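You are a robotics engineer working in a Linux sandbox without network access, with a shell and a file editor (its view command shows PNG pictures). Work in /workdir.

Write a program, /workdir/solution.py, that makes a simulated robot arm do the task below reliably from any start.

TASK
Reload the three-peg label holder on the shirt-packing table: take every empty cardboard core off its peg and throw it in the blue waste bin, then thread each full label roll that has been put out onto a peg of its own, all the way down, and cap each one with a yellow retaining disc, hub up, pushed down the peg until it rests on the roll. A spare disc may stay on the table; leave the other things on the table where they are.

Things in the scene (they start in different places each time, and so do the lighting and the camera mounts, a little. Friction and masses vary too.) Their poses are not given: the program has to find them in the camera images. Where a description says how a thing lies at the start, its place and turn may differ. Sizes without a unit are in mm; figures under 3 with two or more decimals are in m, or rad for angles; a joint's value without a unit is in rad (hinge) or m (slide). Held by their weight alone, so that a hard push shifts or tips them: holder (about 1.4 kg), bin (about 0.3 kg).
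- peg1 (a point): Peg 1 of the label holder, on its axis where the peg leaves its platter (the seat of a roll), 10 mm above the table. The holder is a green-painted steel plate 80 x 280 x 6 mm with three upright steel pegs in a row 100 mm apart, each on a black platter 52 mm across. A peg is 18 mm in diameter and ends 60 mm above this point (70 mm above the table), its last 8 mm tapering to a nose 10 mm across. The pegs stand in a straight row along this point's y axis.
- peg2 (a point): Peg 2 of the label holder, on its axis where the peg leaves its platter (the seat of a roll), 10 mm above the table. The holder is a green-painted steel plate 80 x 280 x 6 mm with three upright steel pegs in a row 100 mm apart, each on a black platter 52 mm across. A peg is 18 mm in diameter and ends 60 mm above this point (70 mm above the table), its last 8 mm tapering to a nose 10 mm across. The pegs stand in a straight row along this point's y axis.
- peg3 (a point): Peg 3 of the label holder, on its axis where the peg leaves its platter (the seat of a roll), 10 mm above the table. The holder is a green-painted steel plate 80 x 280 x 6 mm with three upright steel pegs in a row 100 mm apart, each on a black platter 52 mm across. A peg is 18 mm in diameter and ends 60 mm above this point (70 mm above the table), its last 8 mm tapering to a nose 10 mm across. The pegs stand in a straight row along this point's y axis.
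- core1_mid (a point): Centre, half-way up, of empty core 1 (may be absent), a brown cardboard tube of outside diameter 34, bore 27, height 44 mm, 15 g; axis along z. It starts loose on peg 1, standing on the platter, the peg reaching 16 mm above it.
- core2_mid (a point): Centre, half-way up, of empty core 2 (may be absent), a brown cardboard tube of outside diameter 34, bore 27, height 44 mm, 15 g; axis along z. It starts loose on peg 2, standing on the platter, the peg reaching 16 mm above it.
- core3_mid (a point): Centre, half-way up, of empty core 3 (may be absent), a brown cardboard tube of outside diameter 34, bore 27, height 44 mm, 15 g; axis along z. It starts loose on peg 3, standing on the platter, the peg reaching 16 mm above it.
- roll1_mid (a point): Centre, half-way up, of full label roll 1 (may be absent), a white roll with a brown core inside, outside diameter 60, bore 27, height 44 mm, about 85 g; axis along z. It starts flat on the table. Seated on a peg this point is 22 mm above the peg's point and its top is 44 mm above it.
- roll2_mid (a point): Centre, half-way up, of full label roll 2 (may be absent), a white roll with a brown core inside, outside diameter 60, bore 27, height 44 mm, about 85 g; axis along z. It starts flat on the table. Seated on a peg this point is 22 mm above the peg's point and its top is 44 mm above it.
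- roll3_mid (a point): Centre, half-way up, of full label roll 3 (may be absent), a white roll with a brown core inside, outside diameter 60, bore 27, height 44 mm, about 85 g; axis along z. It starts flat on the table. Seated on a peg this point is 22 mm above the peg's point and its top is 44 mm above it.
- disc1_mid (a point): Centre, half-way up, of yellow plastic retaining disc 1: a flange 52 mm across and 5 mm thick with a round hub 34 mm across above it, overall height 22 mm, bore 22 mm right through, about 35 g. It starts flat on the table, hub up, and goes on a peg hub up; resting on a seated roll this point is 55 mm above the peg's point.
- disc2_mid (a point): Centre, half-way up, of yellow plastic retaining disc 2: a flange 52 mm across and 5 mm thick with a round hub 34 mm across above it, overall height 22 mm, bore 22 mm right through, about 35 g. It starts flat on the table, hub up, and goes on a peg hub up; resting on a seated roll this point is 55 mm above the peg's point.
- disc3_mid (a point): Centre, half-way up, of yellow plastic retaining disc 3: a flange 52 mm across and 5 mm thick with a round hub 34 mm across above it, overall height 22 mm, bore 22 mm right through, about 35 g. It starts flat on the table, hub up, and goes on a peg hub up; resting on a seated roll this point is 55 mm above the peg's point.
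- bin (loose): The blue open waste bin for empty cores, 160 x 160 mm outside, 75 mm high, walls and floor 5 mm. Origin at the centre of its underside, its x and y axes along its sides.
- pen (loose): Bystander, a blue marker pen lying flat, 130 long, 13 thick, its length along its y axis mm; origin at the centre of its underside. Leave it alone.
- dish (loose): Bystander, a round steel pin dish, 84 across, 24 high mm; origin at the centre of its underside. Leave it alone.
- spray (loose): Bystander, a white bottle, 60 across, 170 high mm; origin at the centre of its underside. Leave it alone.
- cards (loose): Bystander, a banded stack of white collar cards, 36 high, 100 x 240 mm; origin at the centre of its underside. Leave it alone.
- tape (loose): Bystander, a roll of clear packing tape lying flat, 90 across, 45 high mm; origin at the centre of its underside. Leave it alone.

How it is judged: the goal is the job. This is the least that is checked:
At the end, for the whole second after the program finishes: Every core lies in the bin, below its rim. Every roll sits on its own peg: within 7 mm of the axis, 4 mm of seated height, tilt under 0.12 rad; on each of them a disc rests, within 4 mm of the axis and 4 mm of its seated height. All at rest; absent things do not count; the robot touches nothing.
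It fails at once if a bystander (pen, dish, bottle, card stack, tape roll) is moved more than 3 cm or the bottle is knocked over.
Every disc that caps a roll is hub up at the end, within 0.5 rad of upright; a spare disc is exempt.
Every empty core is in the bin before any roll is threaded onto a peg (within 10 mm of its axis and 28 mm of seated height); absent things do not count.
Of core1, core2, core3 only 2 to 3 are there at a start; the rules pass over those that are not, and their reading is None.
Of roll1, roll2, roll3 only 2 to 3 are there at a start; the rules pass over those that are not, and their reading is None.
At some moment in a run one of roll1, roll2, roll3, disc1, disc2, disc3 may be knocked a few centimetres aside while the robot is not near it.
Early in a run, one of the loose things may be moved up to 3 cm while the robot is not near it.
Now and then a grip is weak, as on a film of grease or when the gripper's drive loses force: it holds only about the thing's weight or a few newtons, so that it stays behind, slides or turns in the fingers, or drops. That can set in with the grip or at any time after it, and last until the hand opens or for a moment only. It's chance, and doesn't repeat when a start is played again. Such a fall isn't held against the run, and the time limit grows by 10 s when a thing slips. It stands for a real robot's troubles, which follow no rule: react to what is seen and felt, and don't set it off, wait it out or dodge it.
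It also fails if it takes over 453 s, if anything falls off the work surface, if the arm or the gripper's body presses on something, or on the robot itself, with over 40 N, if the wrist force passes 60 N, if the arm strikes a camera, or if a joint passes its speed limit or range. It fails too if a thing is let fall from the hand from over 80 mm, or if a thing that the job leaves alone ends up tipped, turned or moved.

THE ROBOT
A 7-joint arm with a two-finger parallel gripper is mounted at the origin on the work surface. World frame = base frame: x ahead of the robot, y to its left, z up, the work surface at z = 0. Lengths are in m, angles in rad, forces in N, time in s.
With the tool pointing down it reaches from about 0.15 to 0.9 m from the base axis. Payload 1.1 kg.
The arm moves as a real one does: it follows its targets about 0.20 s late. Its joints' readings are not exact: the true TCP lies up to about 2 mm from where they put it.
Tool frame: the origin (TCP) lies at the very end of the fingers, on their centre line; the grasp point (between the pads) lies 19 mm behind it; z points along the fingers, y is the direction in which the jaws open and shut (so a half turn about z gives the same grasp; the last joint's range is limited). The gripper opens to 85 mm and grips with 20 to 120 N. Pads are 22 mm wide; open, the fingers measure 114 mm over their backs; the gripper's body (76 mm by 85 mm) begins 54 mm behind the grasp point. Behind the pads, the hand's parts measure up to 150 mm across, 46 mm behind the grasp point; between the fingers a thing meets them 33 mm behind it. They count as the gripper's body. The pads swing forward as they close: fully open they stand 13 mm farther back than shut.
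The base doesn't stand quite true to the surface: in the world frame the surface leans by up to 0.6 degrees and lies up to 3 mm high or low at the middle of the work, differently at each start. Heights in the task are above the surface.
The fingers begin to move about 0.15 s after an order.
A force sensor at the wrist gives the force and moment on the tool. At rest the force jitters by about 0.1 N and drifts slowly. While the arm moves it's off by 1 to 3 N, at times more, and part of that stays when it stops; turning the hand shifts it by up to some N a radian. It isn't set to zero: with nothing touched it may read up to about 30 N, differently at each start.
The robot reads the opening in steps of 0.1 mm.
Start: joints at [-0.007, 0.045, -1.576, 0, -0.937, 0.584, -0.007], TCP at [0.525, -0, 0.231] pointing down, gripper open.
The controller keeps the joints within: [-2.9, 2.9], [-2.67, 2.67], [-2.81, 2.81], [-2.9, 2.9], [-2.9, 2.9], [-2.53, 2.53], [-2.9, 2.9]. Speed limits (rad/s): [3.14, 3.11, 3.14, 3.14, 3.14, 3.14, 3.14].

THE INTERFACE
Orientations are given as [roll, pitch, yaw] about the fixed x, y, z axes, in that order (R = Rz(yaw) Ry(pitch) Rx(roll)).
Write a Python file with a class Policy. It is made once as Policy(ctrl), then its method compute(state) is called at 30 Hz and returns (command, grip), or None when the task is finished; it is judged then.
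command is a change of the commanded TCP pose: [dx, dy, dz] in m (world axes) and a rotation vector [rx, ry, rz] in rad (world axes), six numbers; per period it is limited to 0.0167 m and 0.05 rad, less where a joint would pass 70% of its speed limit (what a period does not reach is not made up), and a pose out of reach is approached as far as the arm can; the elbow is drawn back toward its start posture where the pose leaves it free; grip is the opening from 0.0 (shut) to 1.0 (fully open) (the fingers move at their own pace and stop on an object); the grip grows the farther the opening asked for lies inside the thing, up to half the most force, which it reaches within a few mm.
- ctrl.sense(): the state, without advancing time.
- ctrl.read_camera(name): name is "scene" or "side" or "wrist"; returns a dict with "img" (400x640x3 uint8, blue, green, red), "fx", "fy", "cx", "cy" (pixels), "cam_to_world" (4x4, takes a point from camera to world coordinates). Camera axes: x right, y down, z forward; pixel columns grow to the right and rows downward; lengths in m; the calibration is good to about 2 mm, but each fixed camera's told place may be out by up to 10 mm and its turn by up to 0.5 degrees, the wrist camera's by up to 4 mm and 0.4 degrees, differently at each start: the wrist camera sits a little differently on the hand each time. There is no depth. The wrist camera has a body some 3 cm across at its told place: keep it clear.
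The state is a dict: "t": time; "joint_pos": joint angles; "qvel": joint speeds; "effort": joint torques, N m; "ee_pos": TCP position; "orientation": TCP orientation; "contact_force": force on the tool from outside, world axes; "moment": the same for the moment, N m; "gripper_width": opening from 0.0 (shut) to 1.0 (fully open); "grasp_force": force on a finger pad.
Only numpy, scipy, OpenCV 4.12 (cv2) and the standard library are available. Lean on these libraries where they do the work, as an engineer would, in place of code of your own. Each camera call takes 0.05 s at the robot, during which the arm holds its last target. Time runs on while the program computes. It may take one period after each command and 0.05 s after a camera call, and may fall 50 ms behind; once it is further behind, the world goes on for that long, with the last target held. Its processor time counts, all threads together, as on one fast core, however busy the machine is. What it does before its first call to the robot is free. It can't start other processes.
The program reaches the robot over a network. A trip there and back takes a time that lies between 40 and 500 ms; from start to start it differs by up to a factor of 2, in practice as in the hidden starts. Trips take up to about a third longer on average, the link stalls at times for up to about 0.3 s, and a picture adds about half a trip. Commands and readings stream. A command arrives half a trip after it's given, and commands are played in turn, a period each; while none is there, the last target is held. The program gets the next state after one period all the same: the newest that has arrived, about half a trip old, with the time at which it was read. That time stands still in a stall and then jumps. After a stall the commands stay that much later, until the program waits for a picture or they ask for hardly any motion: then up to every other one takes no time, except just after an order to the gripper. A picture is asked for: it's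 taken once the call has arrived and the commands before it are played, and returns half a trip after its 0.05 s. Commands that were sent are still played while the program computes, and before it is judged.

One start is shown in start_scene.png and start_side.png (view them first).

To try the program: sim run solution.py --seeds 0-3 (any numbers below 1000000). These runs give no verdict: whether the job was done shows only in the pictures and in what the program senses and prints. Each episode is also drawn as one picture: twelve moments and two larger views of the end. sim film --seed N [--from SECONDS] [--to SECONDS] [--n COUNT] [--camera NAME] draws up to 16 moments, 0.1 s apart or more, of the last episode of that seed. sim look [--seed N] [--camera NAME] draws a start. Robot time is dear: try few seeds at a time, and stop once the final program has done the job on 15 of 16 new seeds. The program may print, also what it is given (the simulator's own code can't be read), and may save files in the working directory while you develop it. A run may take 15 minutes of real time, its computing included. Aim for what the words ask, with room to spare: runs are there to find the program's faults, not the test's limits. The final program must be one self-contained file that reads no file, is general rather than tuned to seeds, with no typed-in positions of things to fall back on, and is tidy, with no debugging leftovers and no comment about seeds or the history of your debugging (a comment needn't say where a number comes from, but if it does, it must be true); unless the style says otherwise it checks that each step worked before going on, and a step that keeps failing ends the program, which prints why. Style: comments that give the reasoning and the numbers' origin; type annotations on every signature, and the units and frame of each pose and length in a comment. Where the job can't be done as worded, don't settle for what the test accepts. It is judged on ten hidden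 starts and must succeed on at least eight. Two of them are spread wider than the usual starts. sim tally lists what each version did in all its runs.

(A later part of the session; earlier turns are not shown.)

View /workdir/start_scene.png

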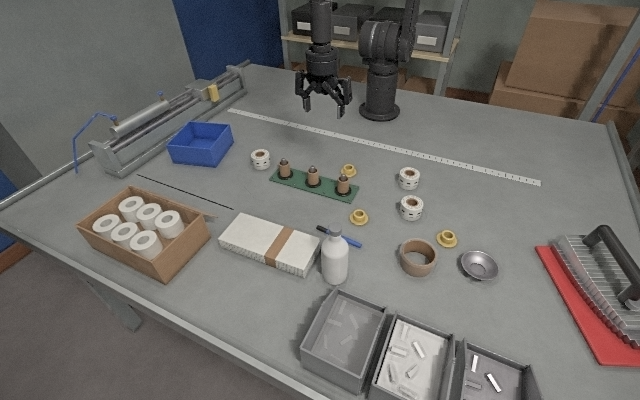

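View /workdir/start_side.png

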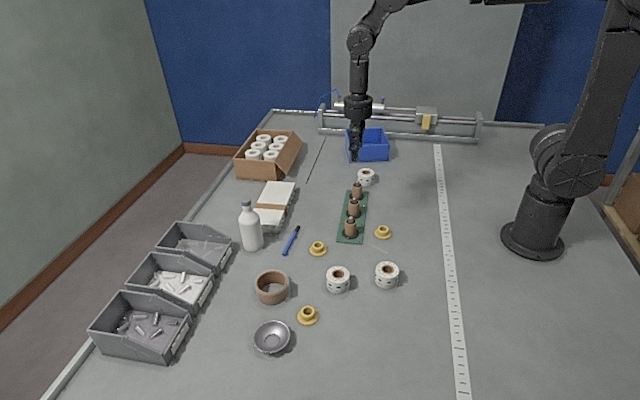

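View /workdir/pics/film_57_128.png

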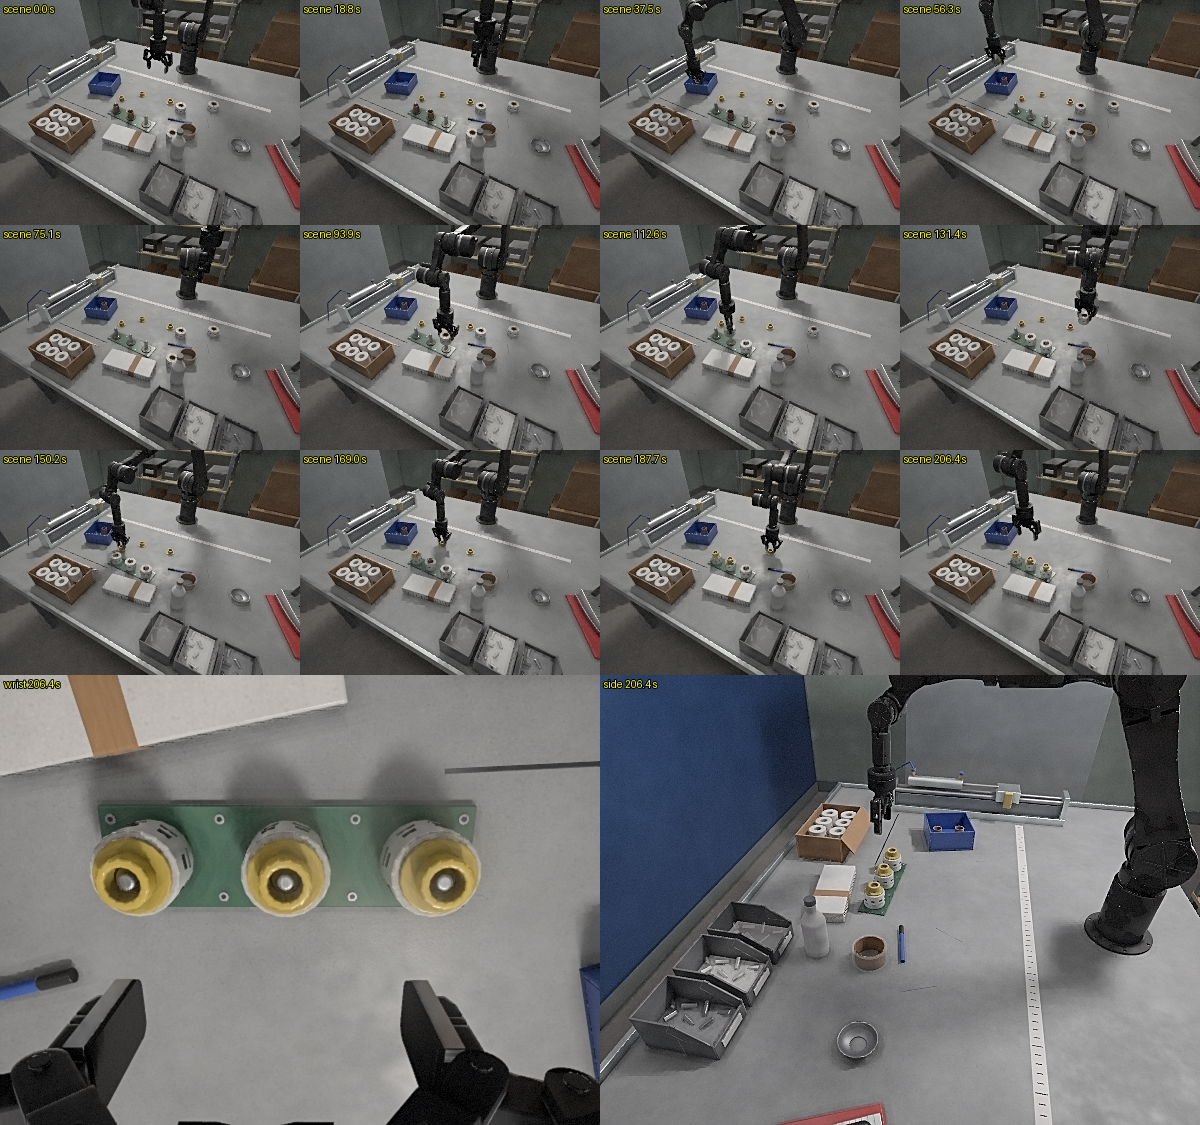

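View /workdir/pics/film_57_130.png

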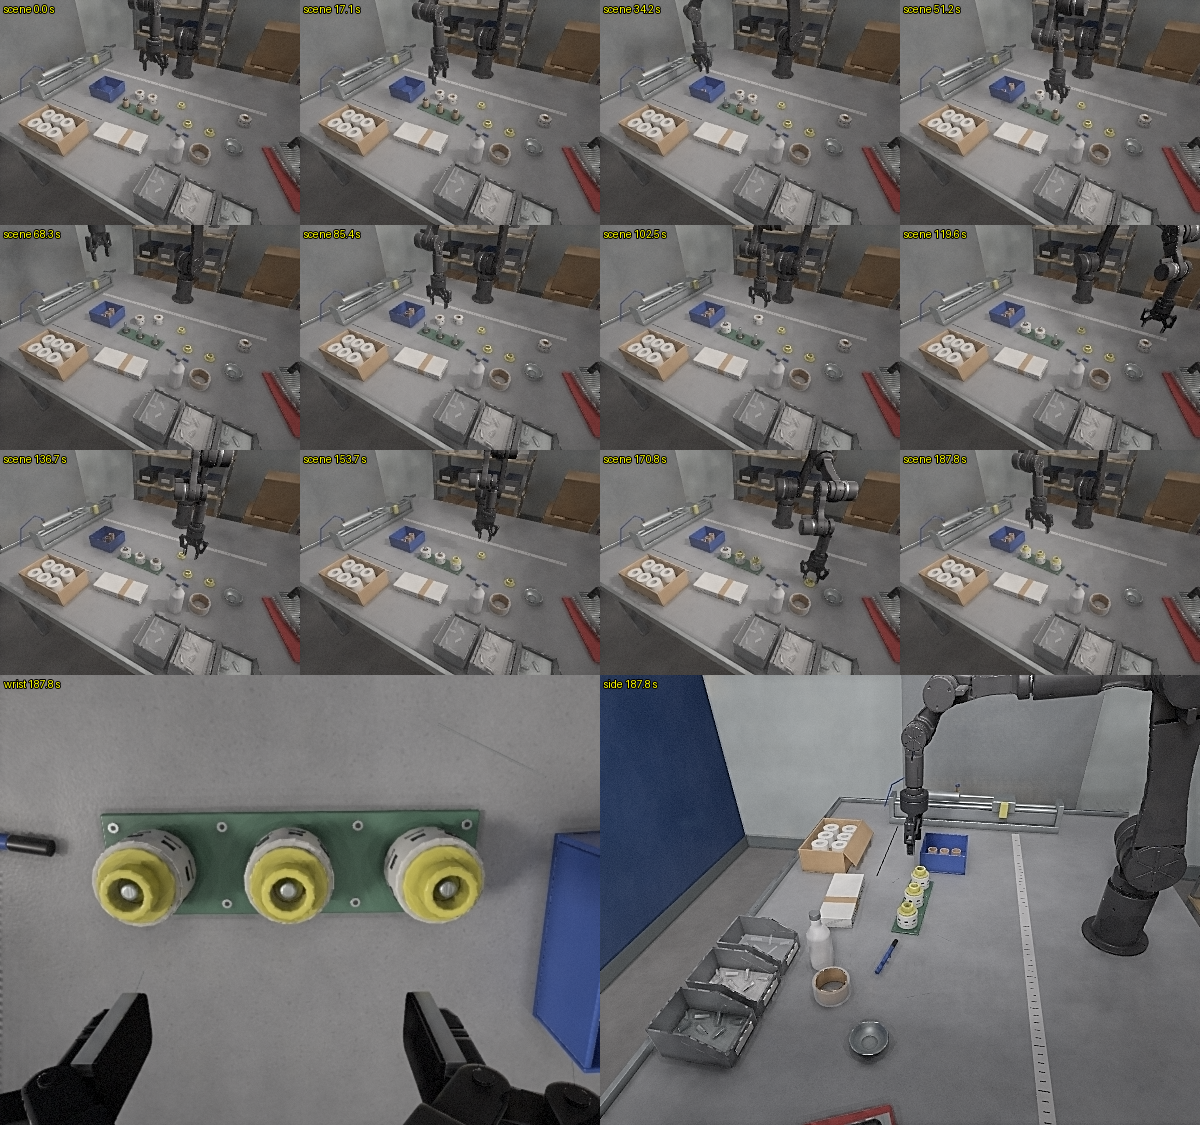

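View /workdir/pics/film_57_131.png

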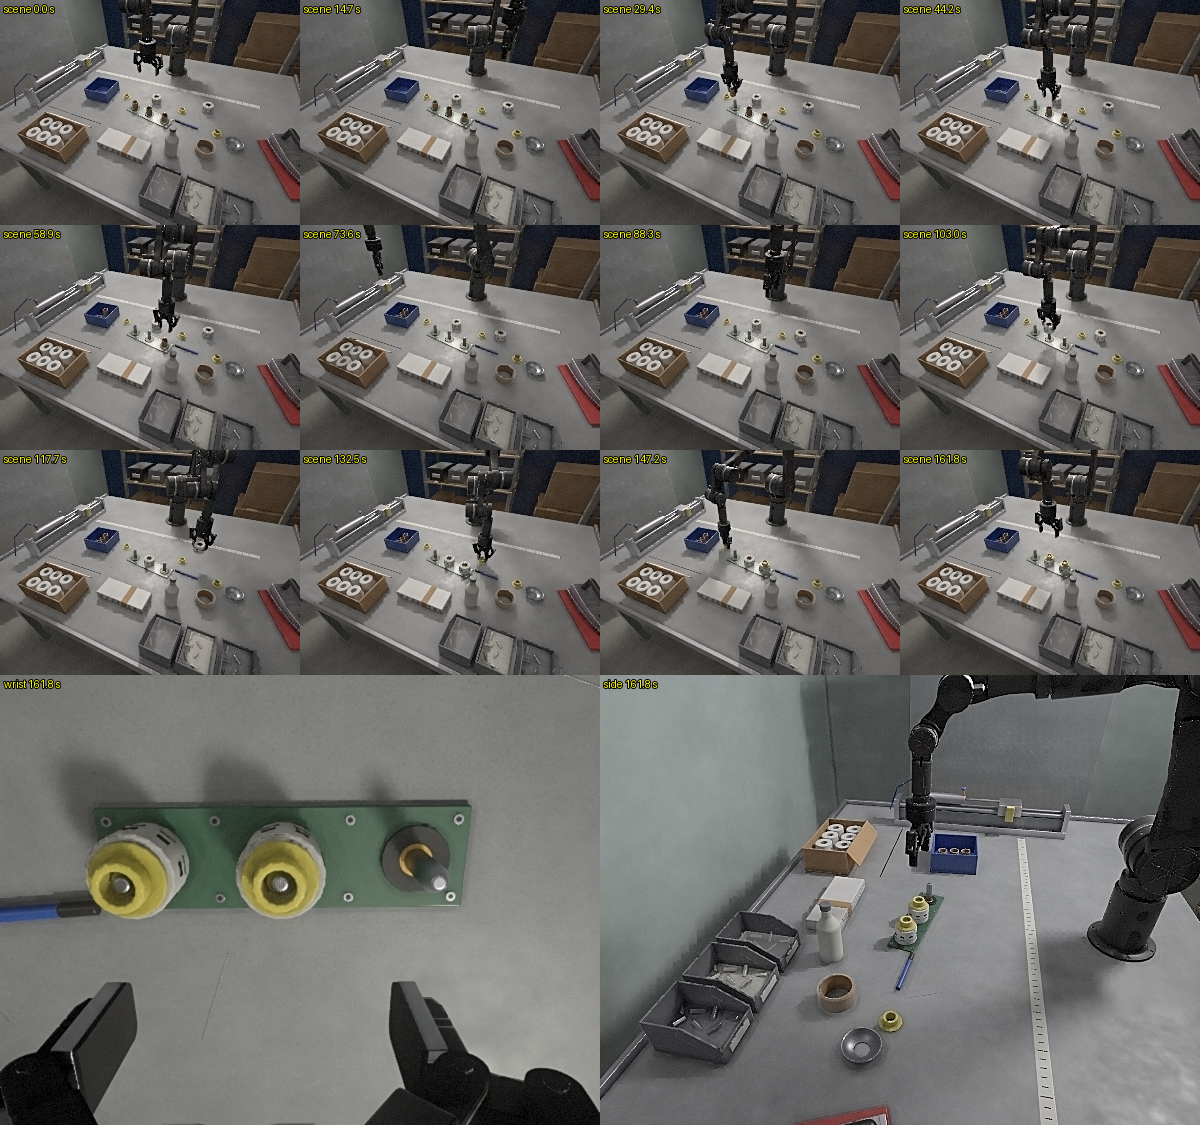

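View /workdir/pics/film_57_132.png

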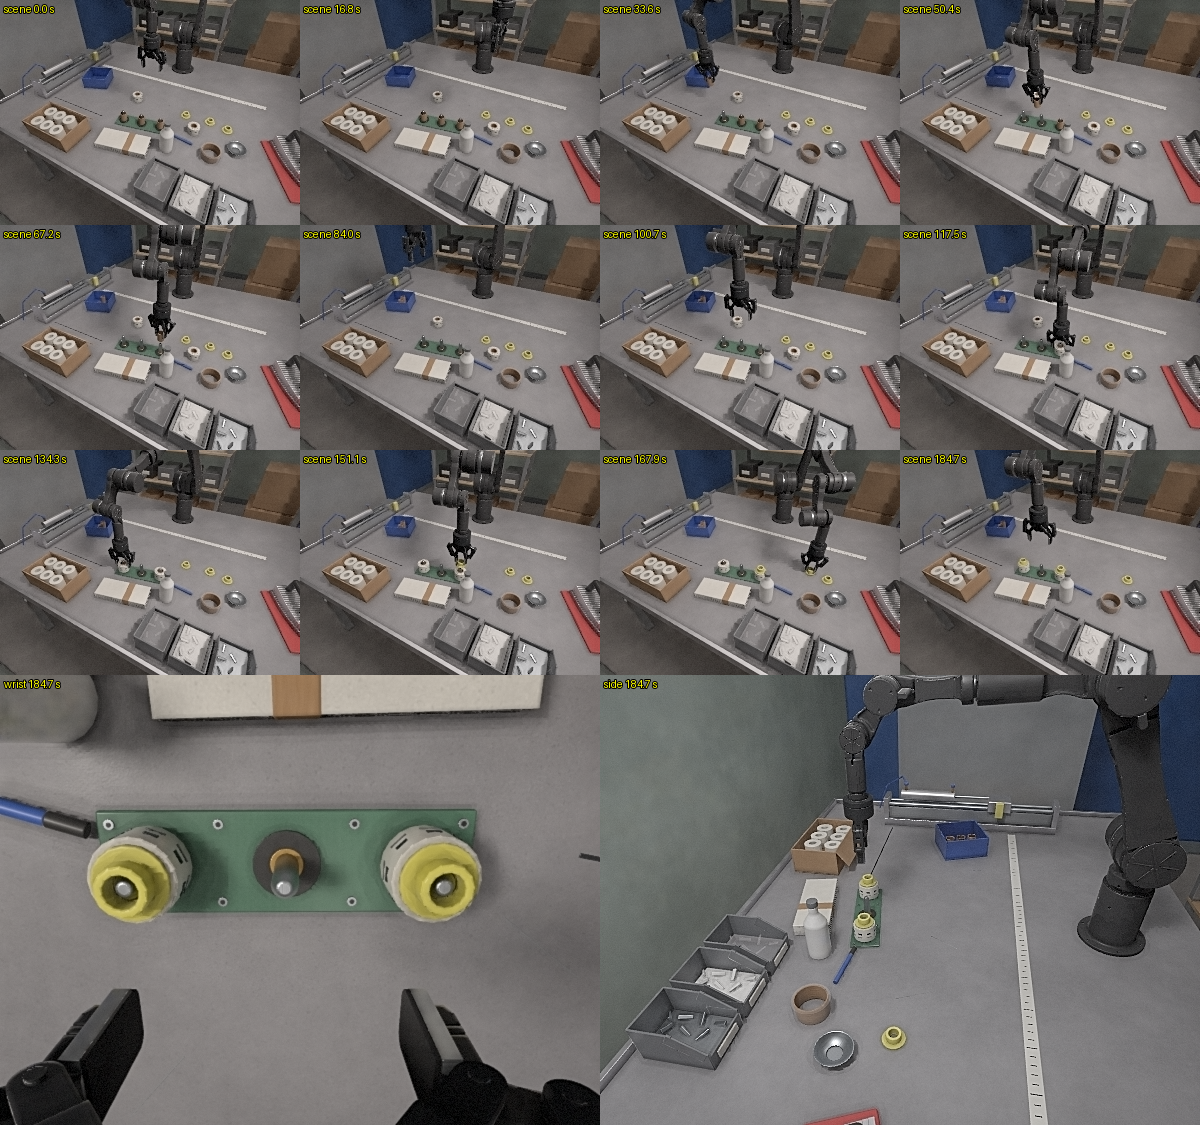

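```bash
cd /workdir && sim run solution.py --seeds 133-136; sim tally | tail -1
```

```text
seed 133: ran (198.11 s, 3.67 s of it while the program computed)
  peaks (forces smoothed over 0.04 s; joint_speed as a share of its limit): {'wrist_N': 18.1, 'joint_speed': 0.4}
  printed:
      21.6 s  pegs: core, core, core; on the table: roll, disc, roll, disc, roll, disc
      36.9 s  1 of 3 cores in the bin
      52.7 s  2 of 3 cores in the bin
      68.8 s  3 of 3 cores in the bin
      89.8 s  pegs: bare, bare, bare; on the table: roll, disc, roll, roll, disc, disc
     107.5 s  roll on peg 2
     125.0 s  roll on peg 3
     144.0 s  roll on peg 1
     160.3 s  disc on peg 3
     177.3 s  disc on peg 1
     194.7 s  disc on peg 2
     196.5 s  done; pegs: capped, capped, capped; 3 cores in the bin
seed 134: ran (160.12 s, 2.92 s of it while the program computed)
  peaks (forces smoothed over 0.04 s; joint_speed as a share of its limit): {'wrist_N': 17.46, 'joint_speed': 0.4}
  printed:
      23.3 s  pegs: bare, core, core; on the table: roll, roll, disc, disc, disc
      39.4 s  1 of 2 cores in the bin
      56.6 s  2 of 2 cores in the bin
      79.3 s  pegs: bare, bare, bare; on the table: roll, roll, disc, disc, disc
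      98.6 s  roll on peg 3
     117.7 s  roll on peg 1
     135.6 s  disc on peg 1
     155.9 s  disc on peg 3
     158.5 s  done; pegs: capped, bare, capped; 2 cores in the bin
seed 135: ran (183.27 s, 3.7 s of it while the program computed)
  peaks (forces smoothed over 0.04 s; joint_speed as a share of its limit): {'wrist_N': 22.75, 'joint_speed': 0.49}
  printed:
      21.7 s  pegs: core, bare, core; on the table: roll, roll, disc, disc, roll, disc
      36.6 s  1 of 2 cores in the bin
      51.8 s  2 of 2 cores in the bin
      72.7 s  pegs: bare, bare, bare; on the table: roll, roll, disc, disc, roll, disc
      91.5 s  roll on peg 3
     108.0 s  roll on peg 1
     128.7 s  roll on peg 2
     145.2 s  disc on peg 3
     162.1 s  disc on peg 1
     179.8 s  disc on peg 2
     181.7 s  done; pegs: capped, capped, capped; 2 cores in the bin
seed 136: ran (241.59 s, 4.14 s of it while the program computed)
  peaks (forces smoothed over 0.04 s; joint_speed as a share of its limit): {'wrist_N': 24.4, 'joint_speed': 0.51}
  printed:
      22.0 s  pegs: bare, core, core; on the table: disc, disc, roll, disc, roll, roll
      37.6 s  1 of 2 cores in the bin
      54.0 s  2 of 2 cores in the bin
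      74.6 s  pegs: bare, bare, bare; on the table: disc, disc, disc, roll, roll, roll
      93.5 s  roll on peg 3
     111.7 s  roll on peg 2
     132.4 s  roll on peg 1
     148.1 s  disc on peg 2
     166.0 s  disc on peg 1
     173.5 s  setback: the grip is weak
     188.3 s  setback: something is in the way
     201.6 s  set the disc down to take it afresh
     220.0 s  pegs: capped, capped, roll; on the table: disc
     237.4 s  disc on peg 3
     240.0 s  done; pegs: capped, capped, capped; 2 cores in the bin
seed 133 drawn, picture: /workdir/pics/film_61_133.png
seed 134 drawn, picture: /workdir/pics/film_61_134.png
seed 135 drawn, picture: /workdir/pics/film_61_135.png
seed 136 drawn, picture: /workdir/pics/film_61_136.png
4 run
version 20, solution.py as it stands: 8 runs, on seeds 128,130-136; peak wrist force 24 N, highest fall 19 mm, largest shift of a thing to be left alone 0 mm
```

View /workdir/pics/film_61_133.png

View /workdir/pics/film_61_134.png

View /workdir/pics/film_61_135.png

View /workdir/pics/film_61_136.png

```bash
cd /workdir && sim film --seed 136 --from 174 --to 190 --n 16 --camera wrist
```

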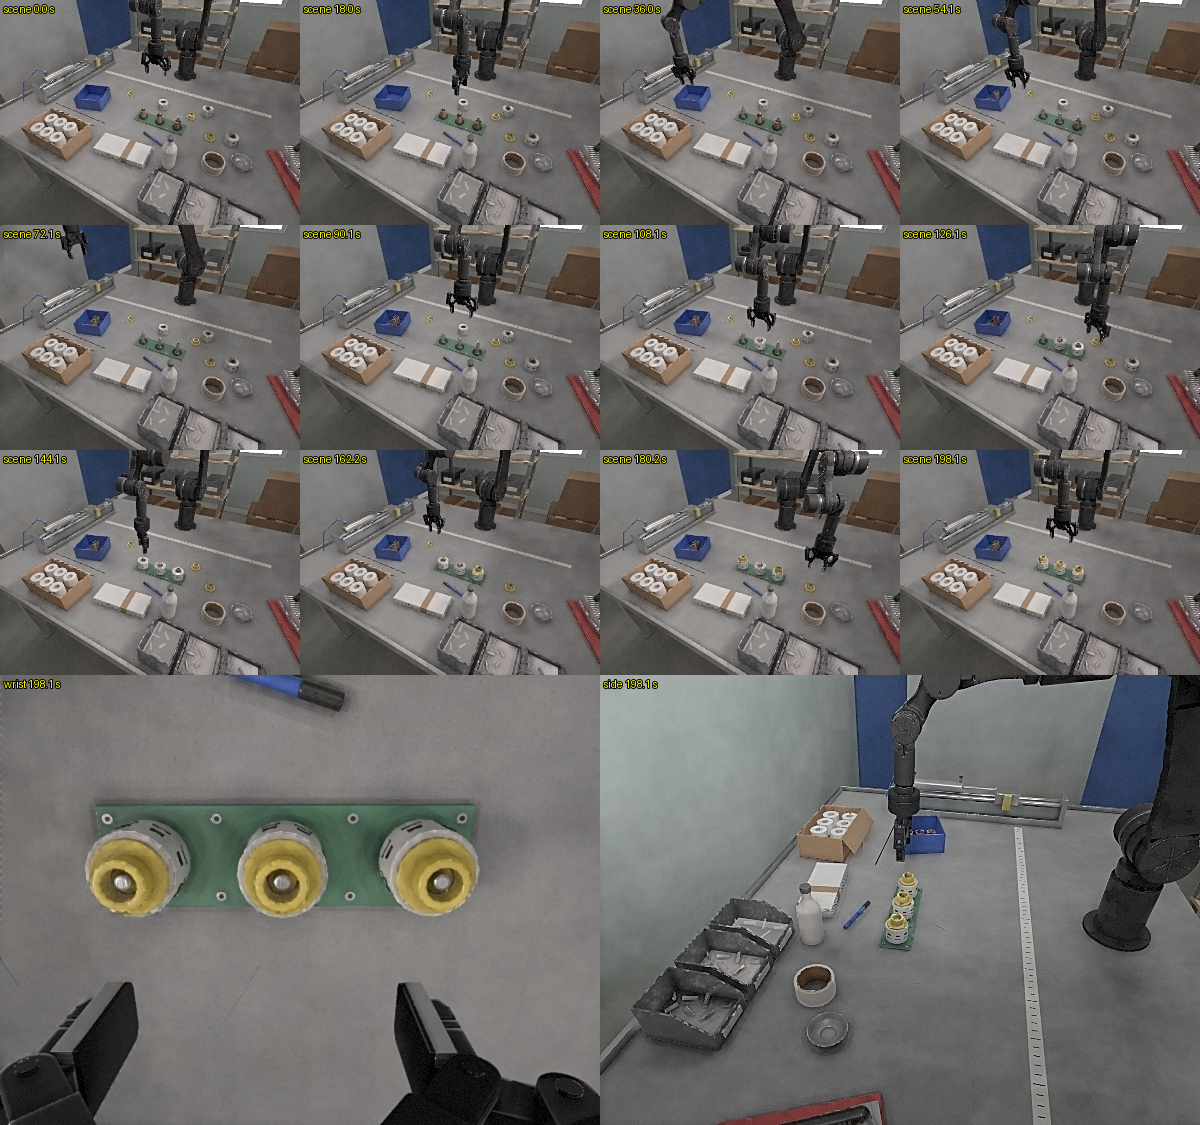

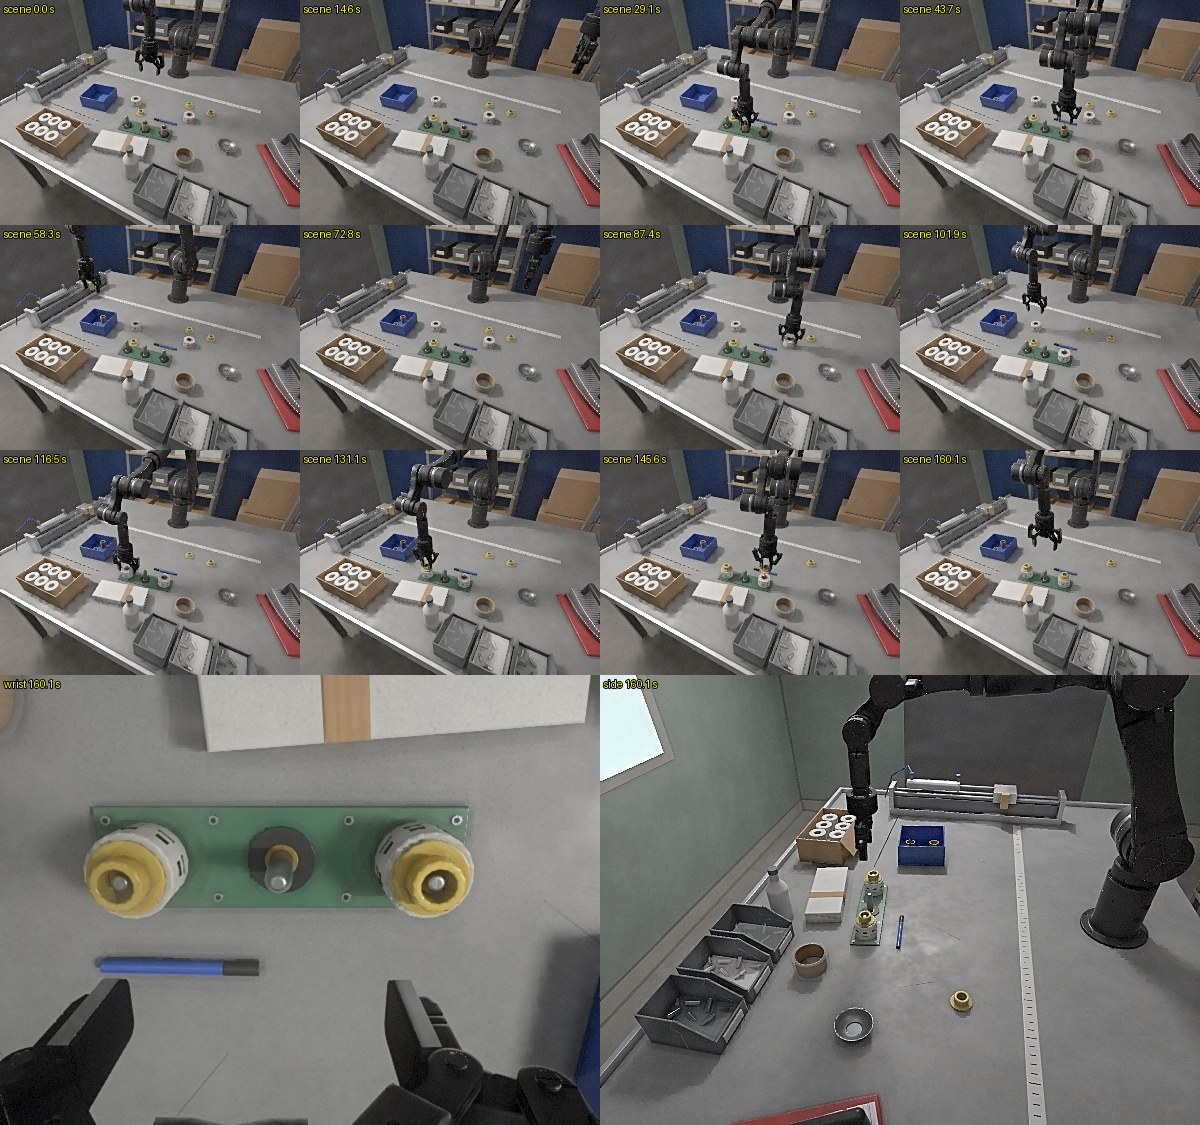

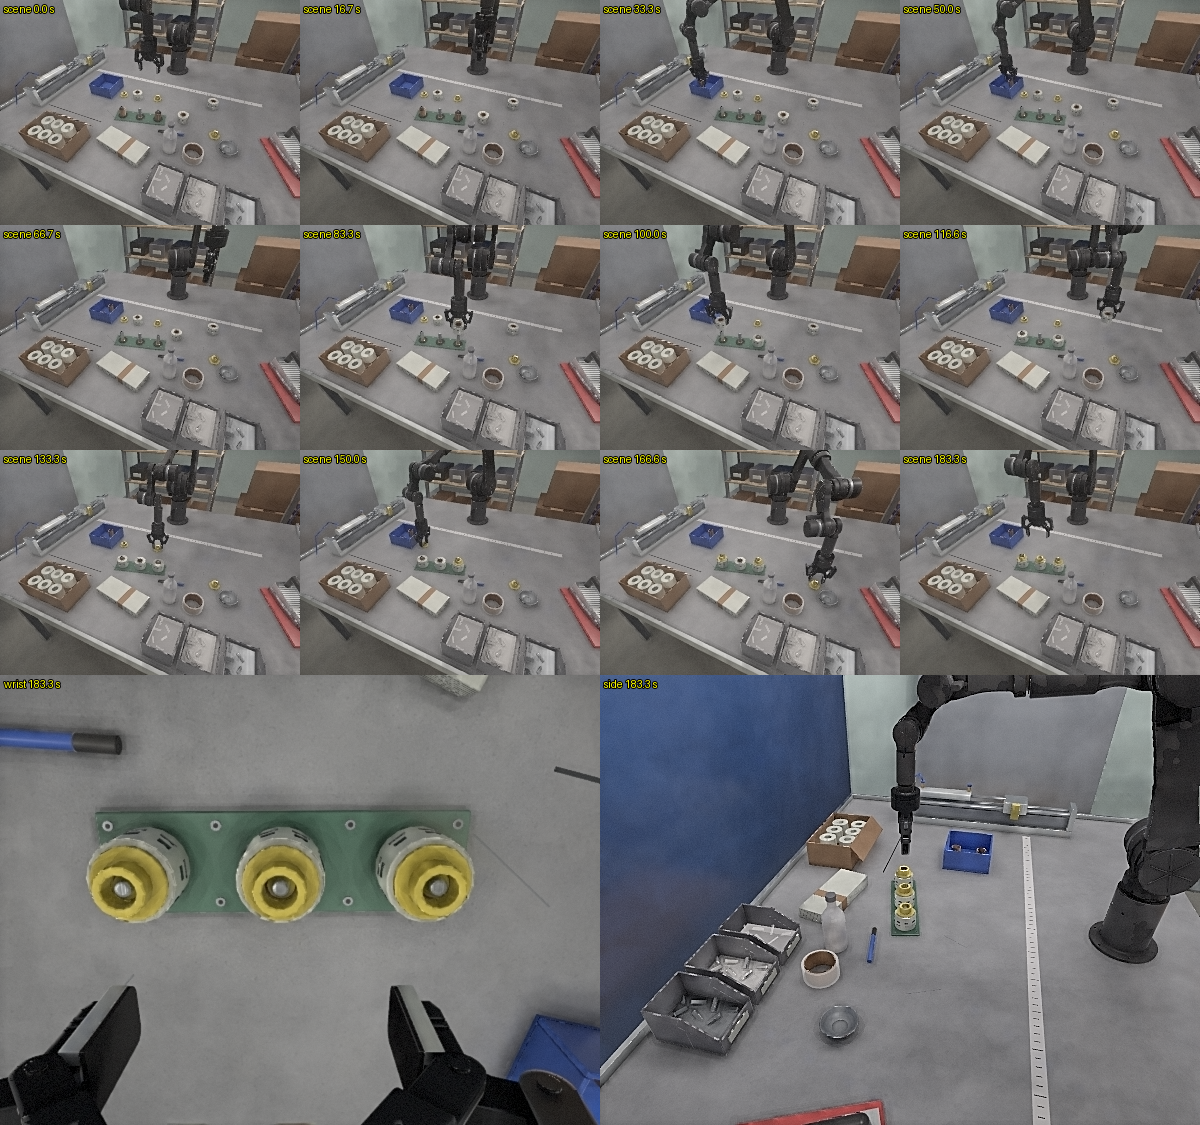

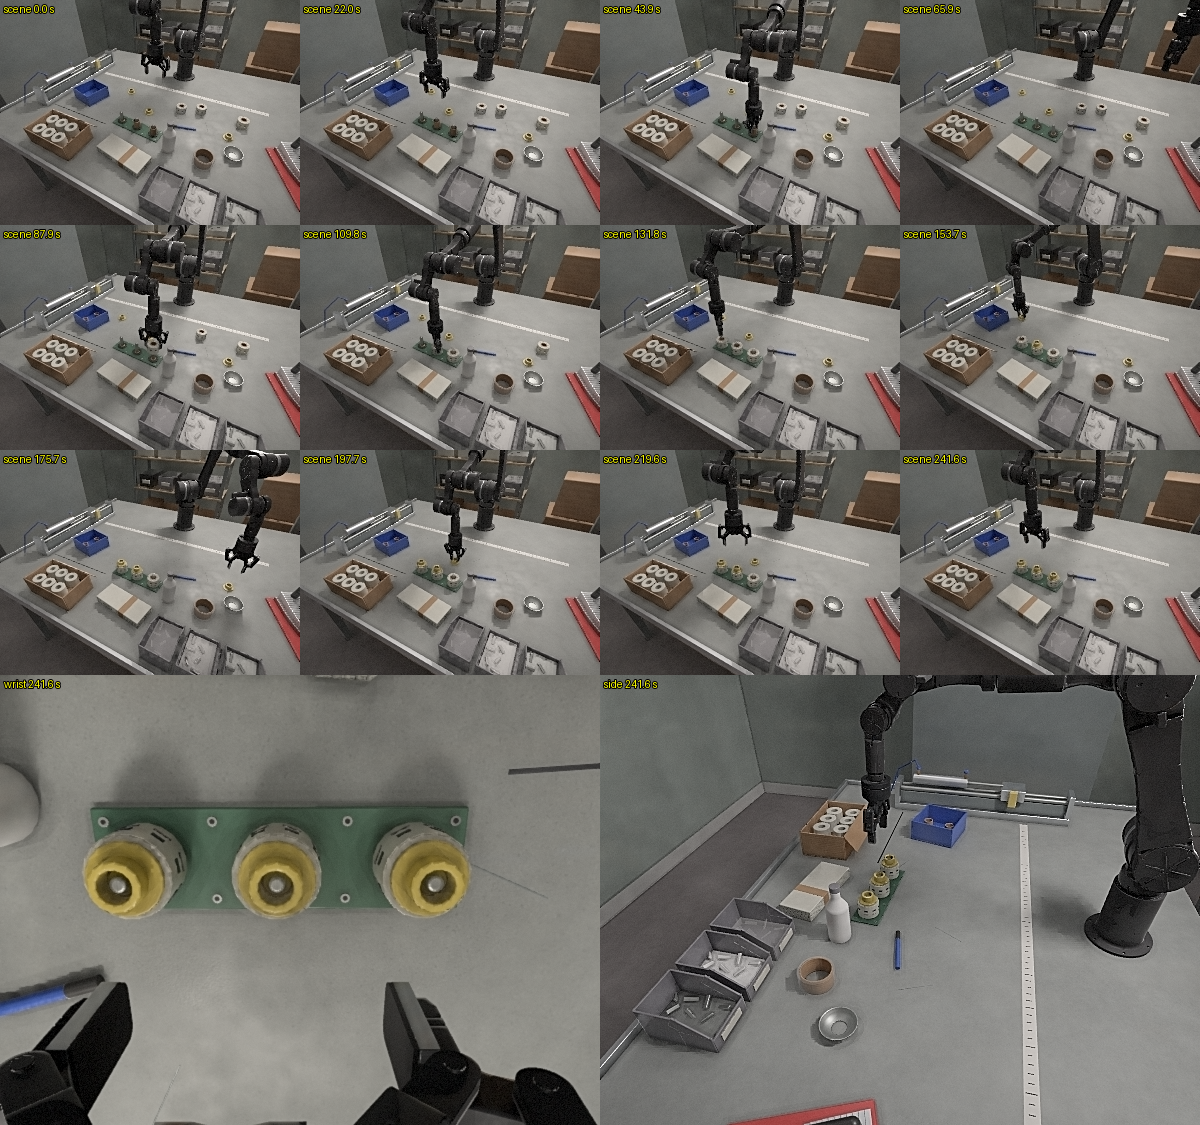

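```text
picture: /workdir/pics/part_13_136.png
```

View /workdir/pics/part_13_136.png

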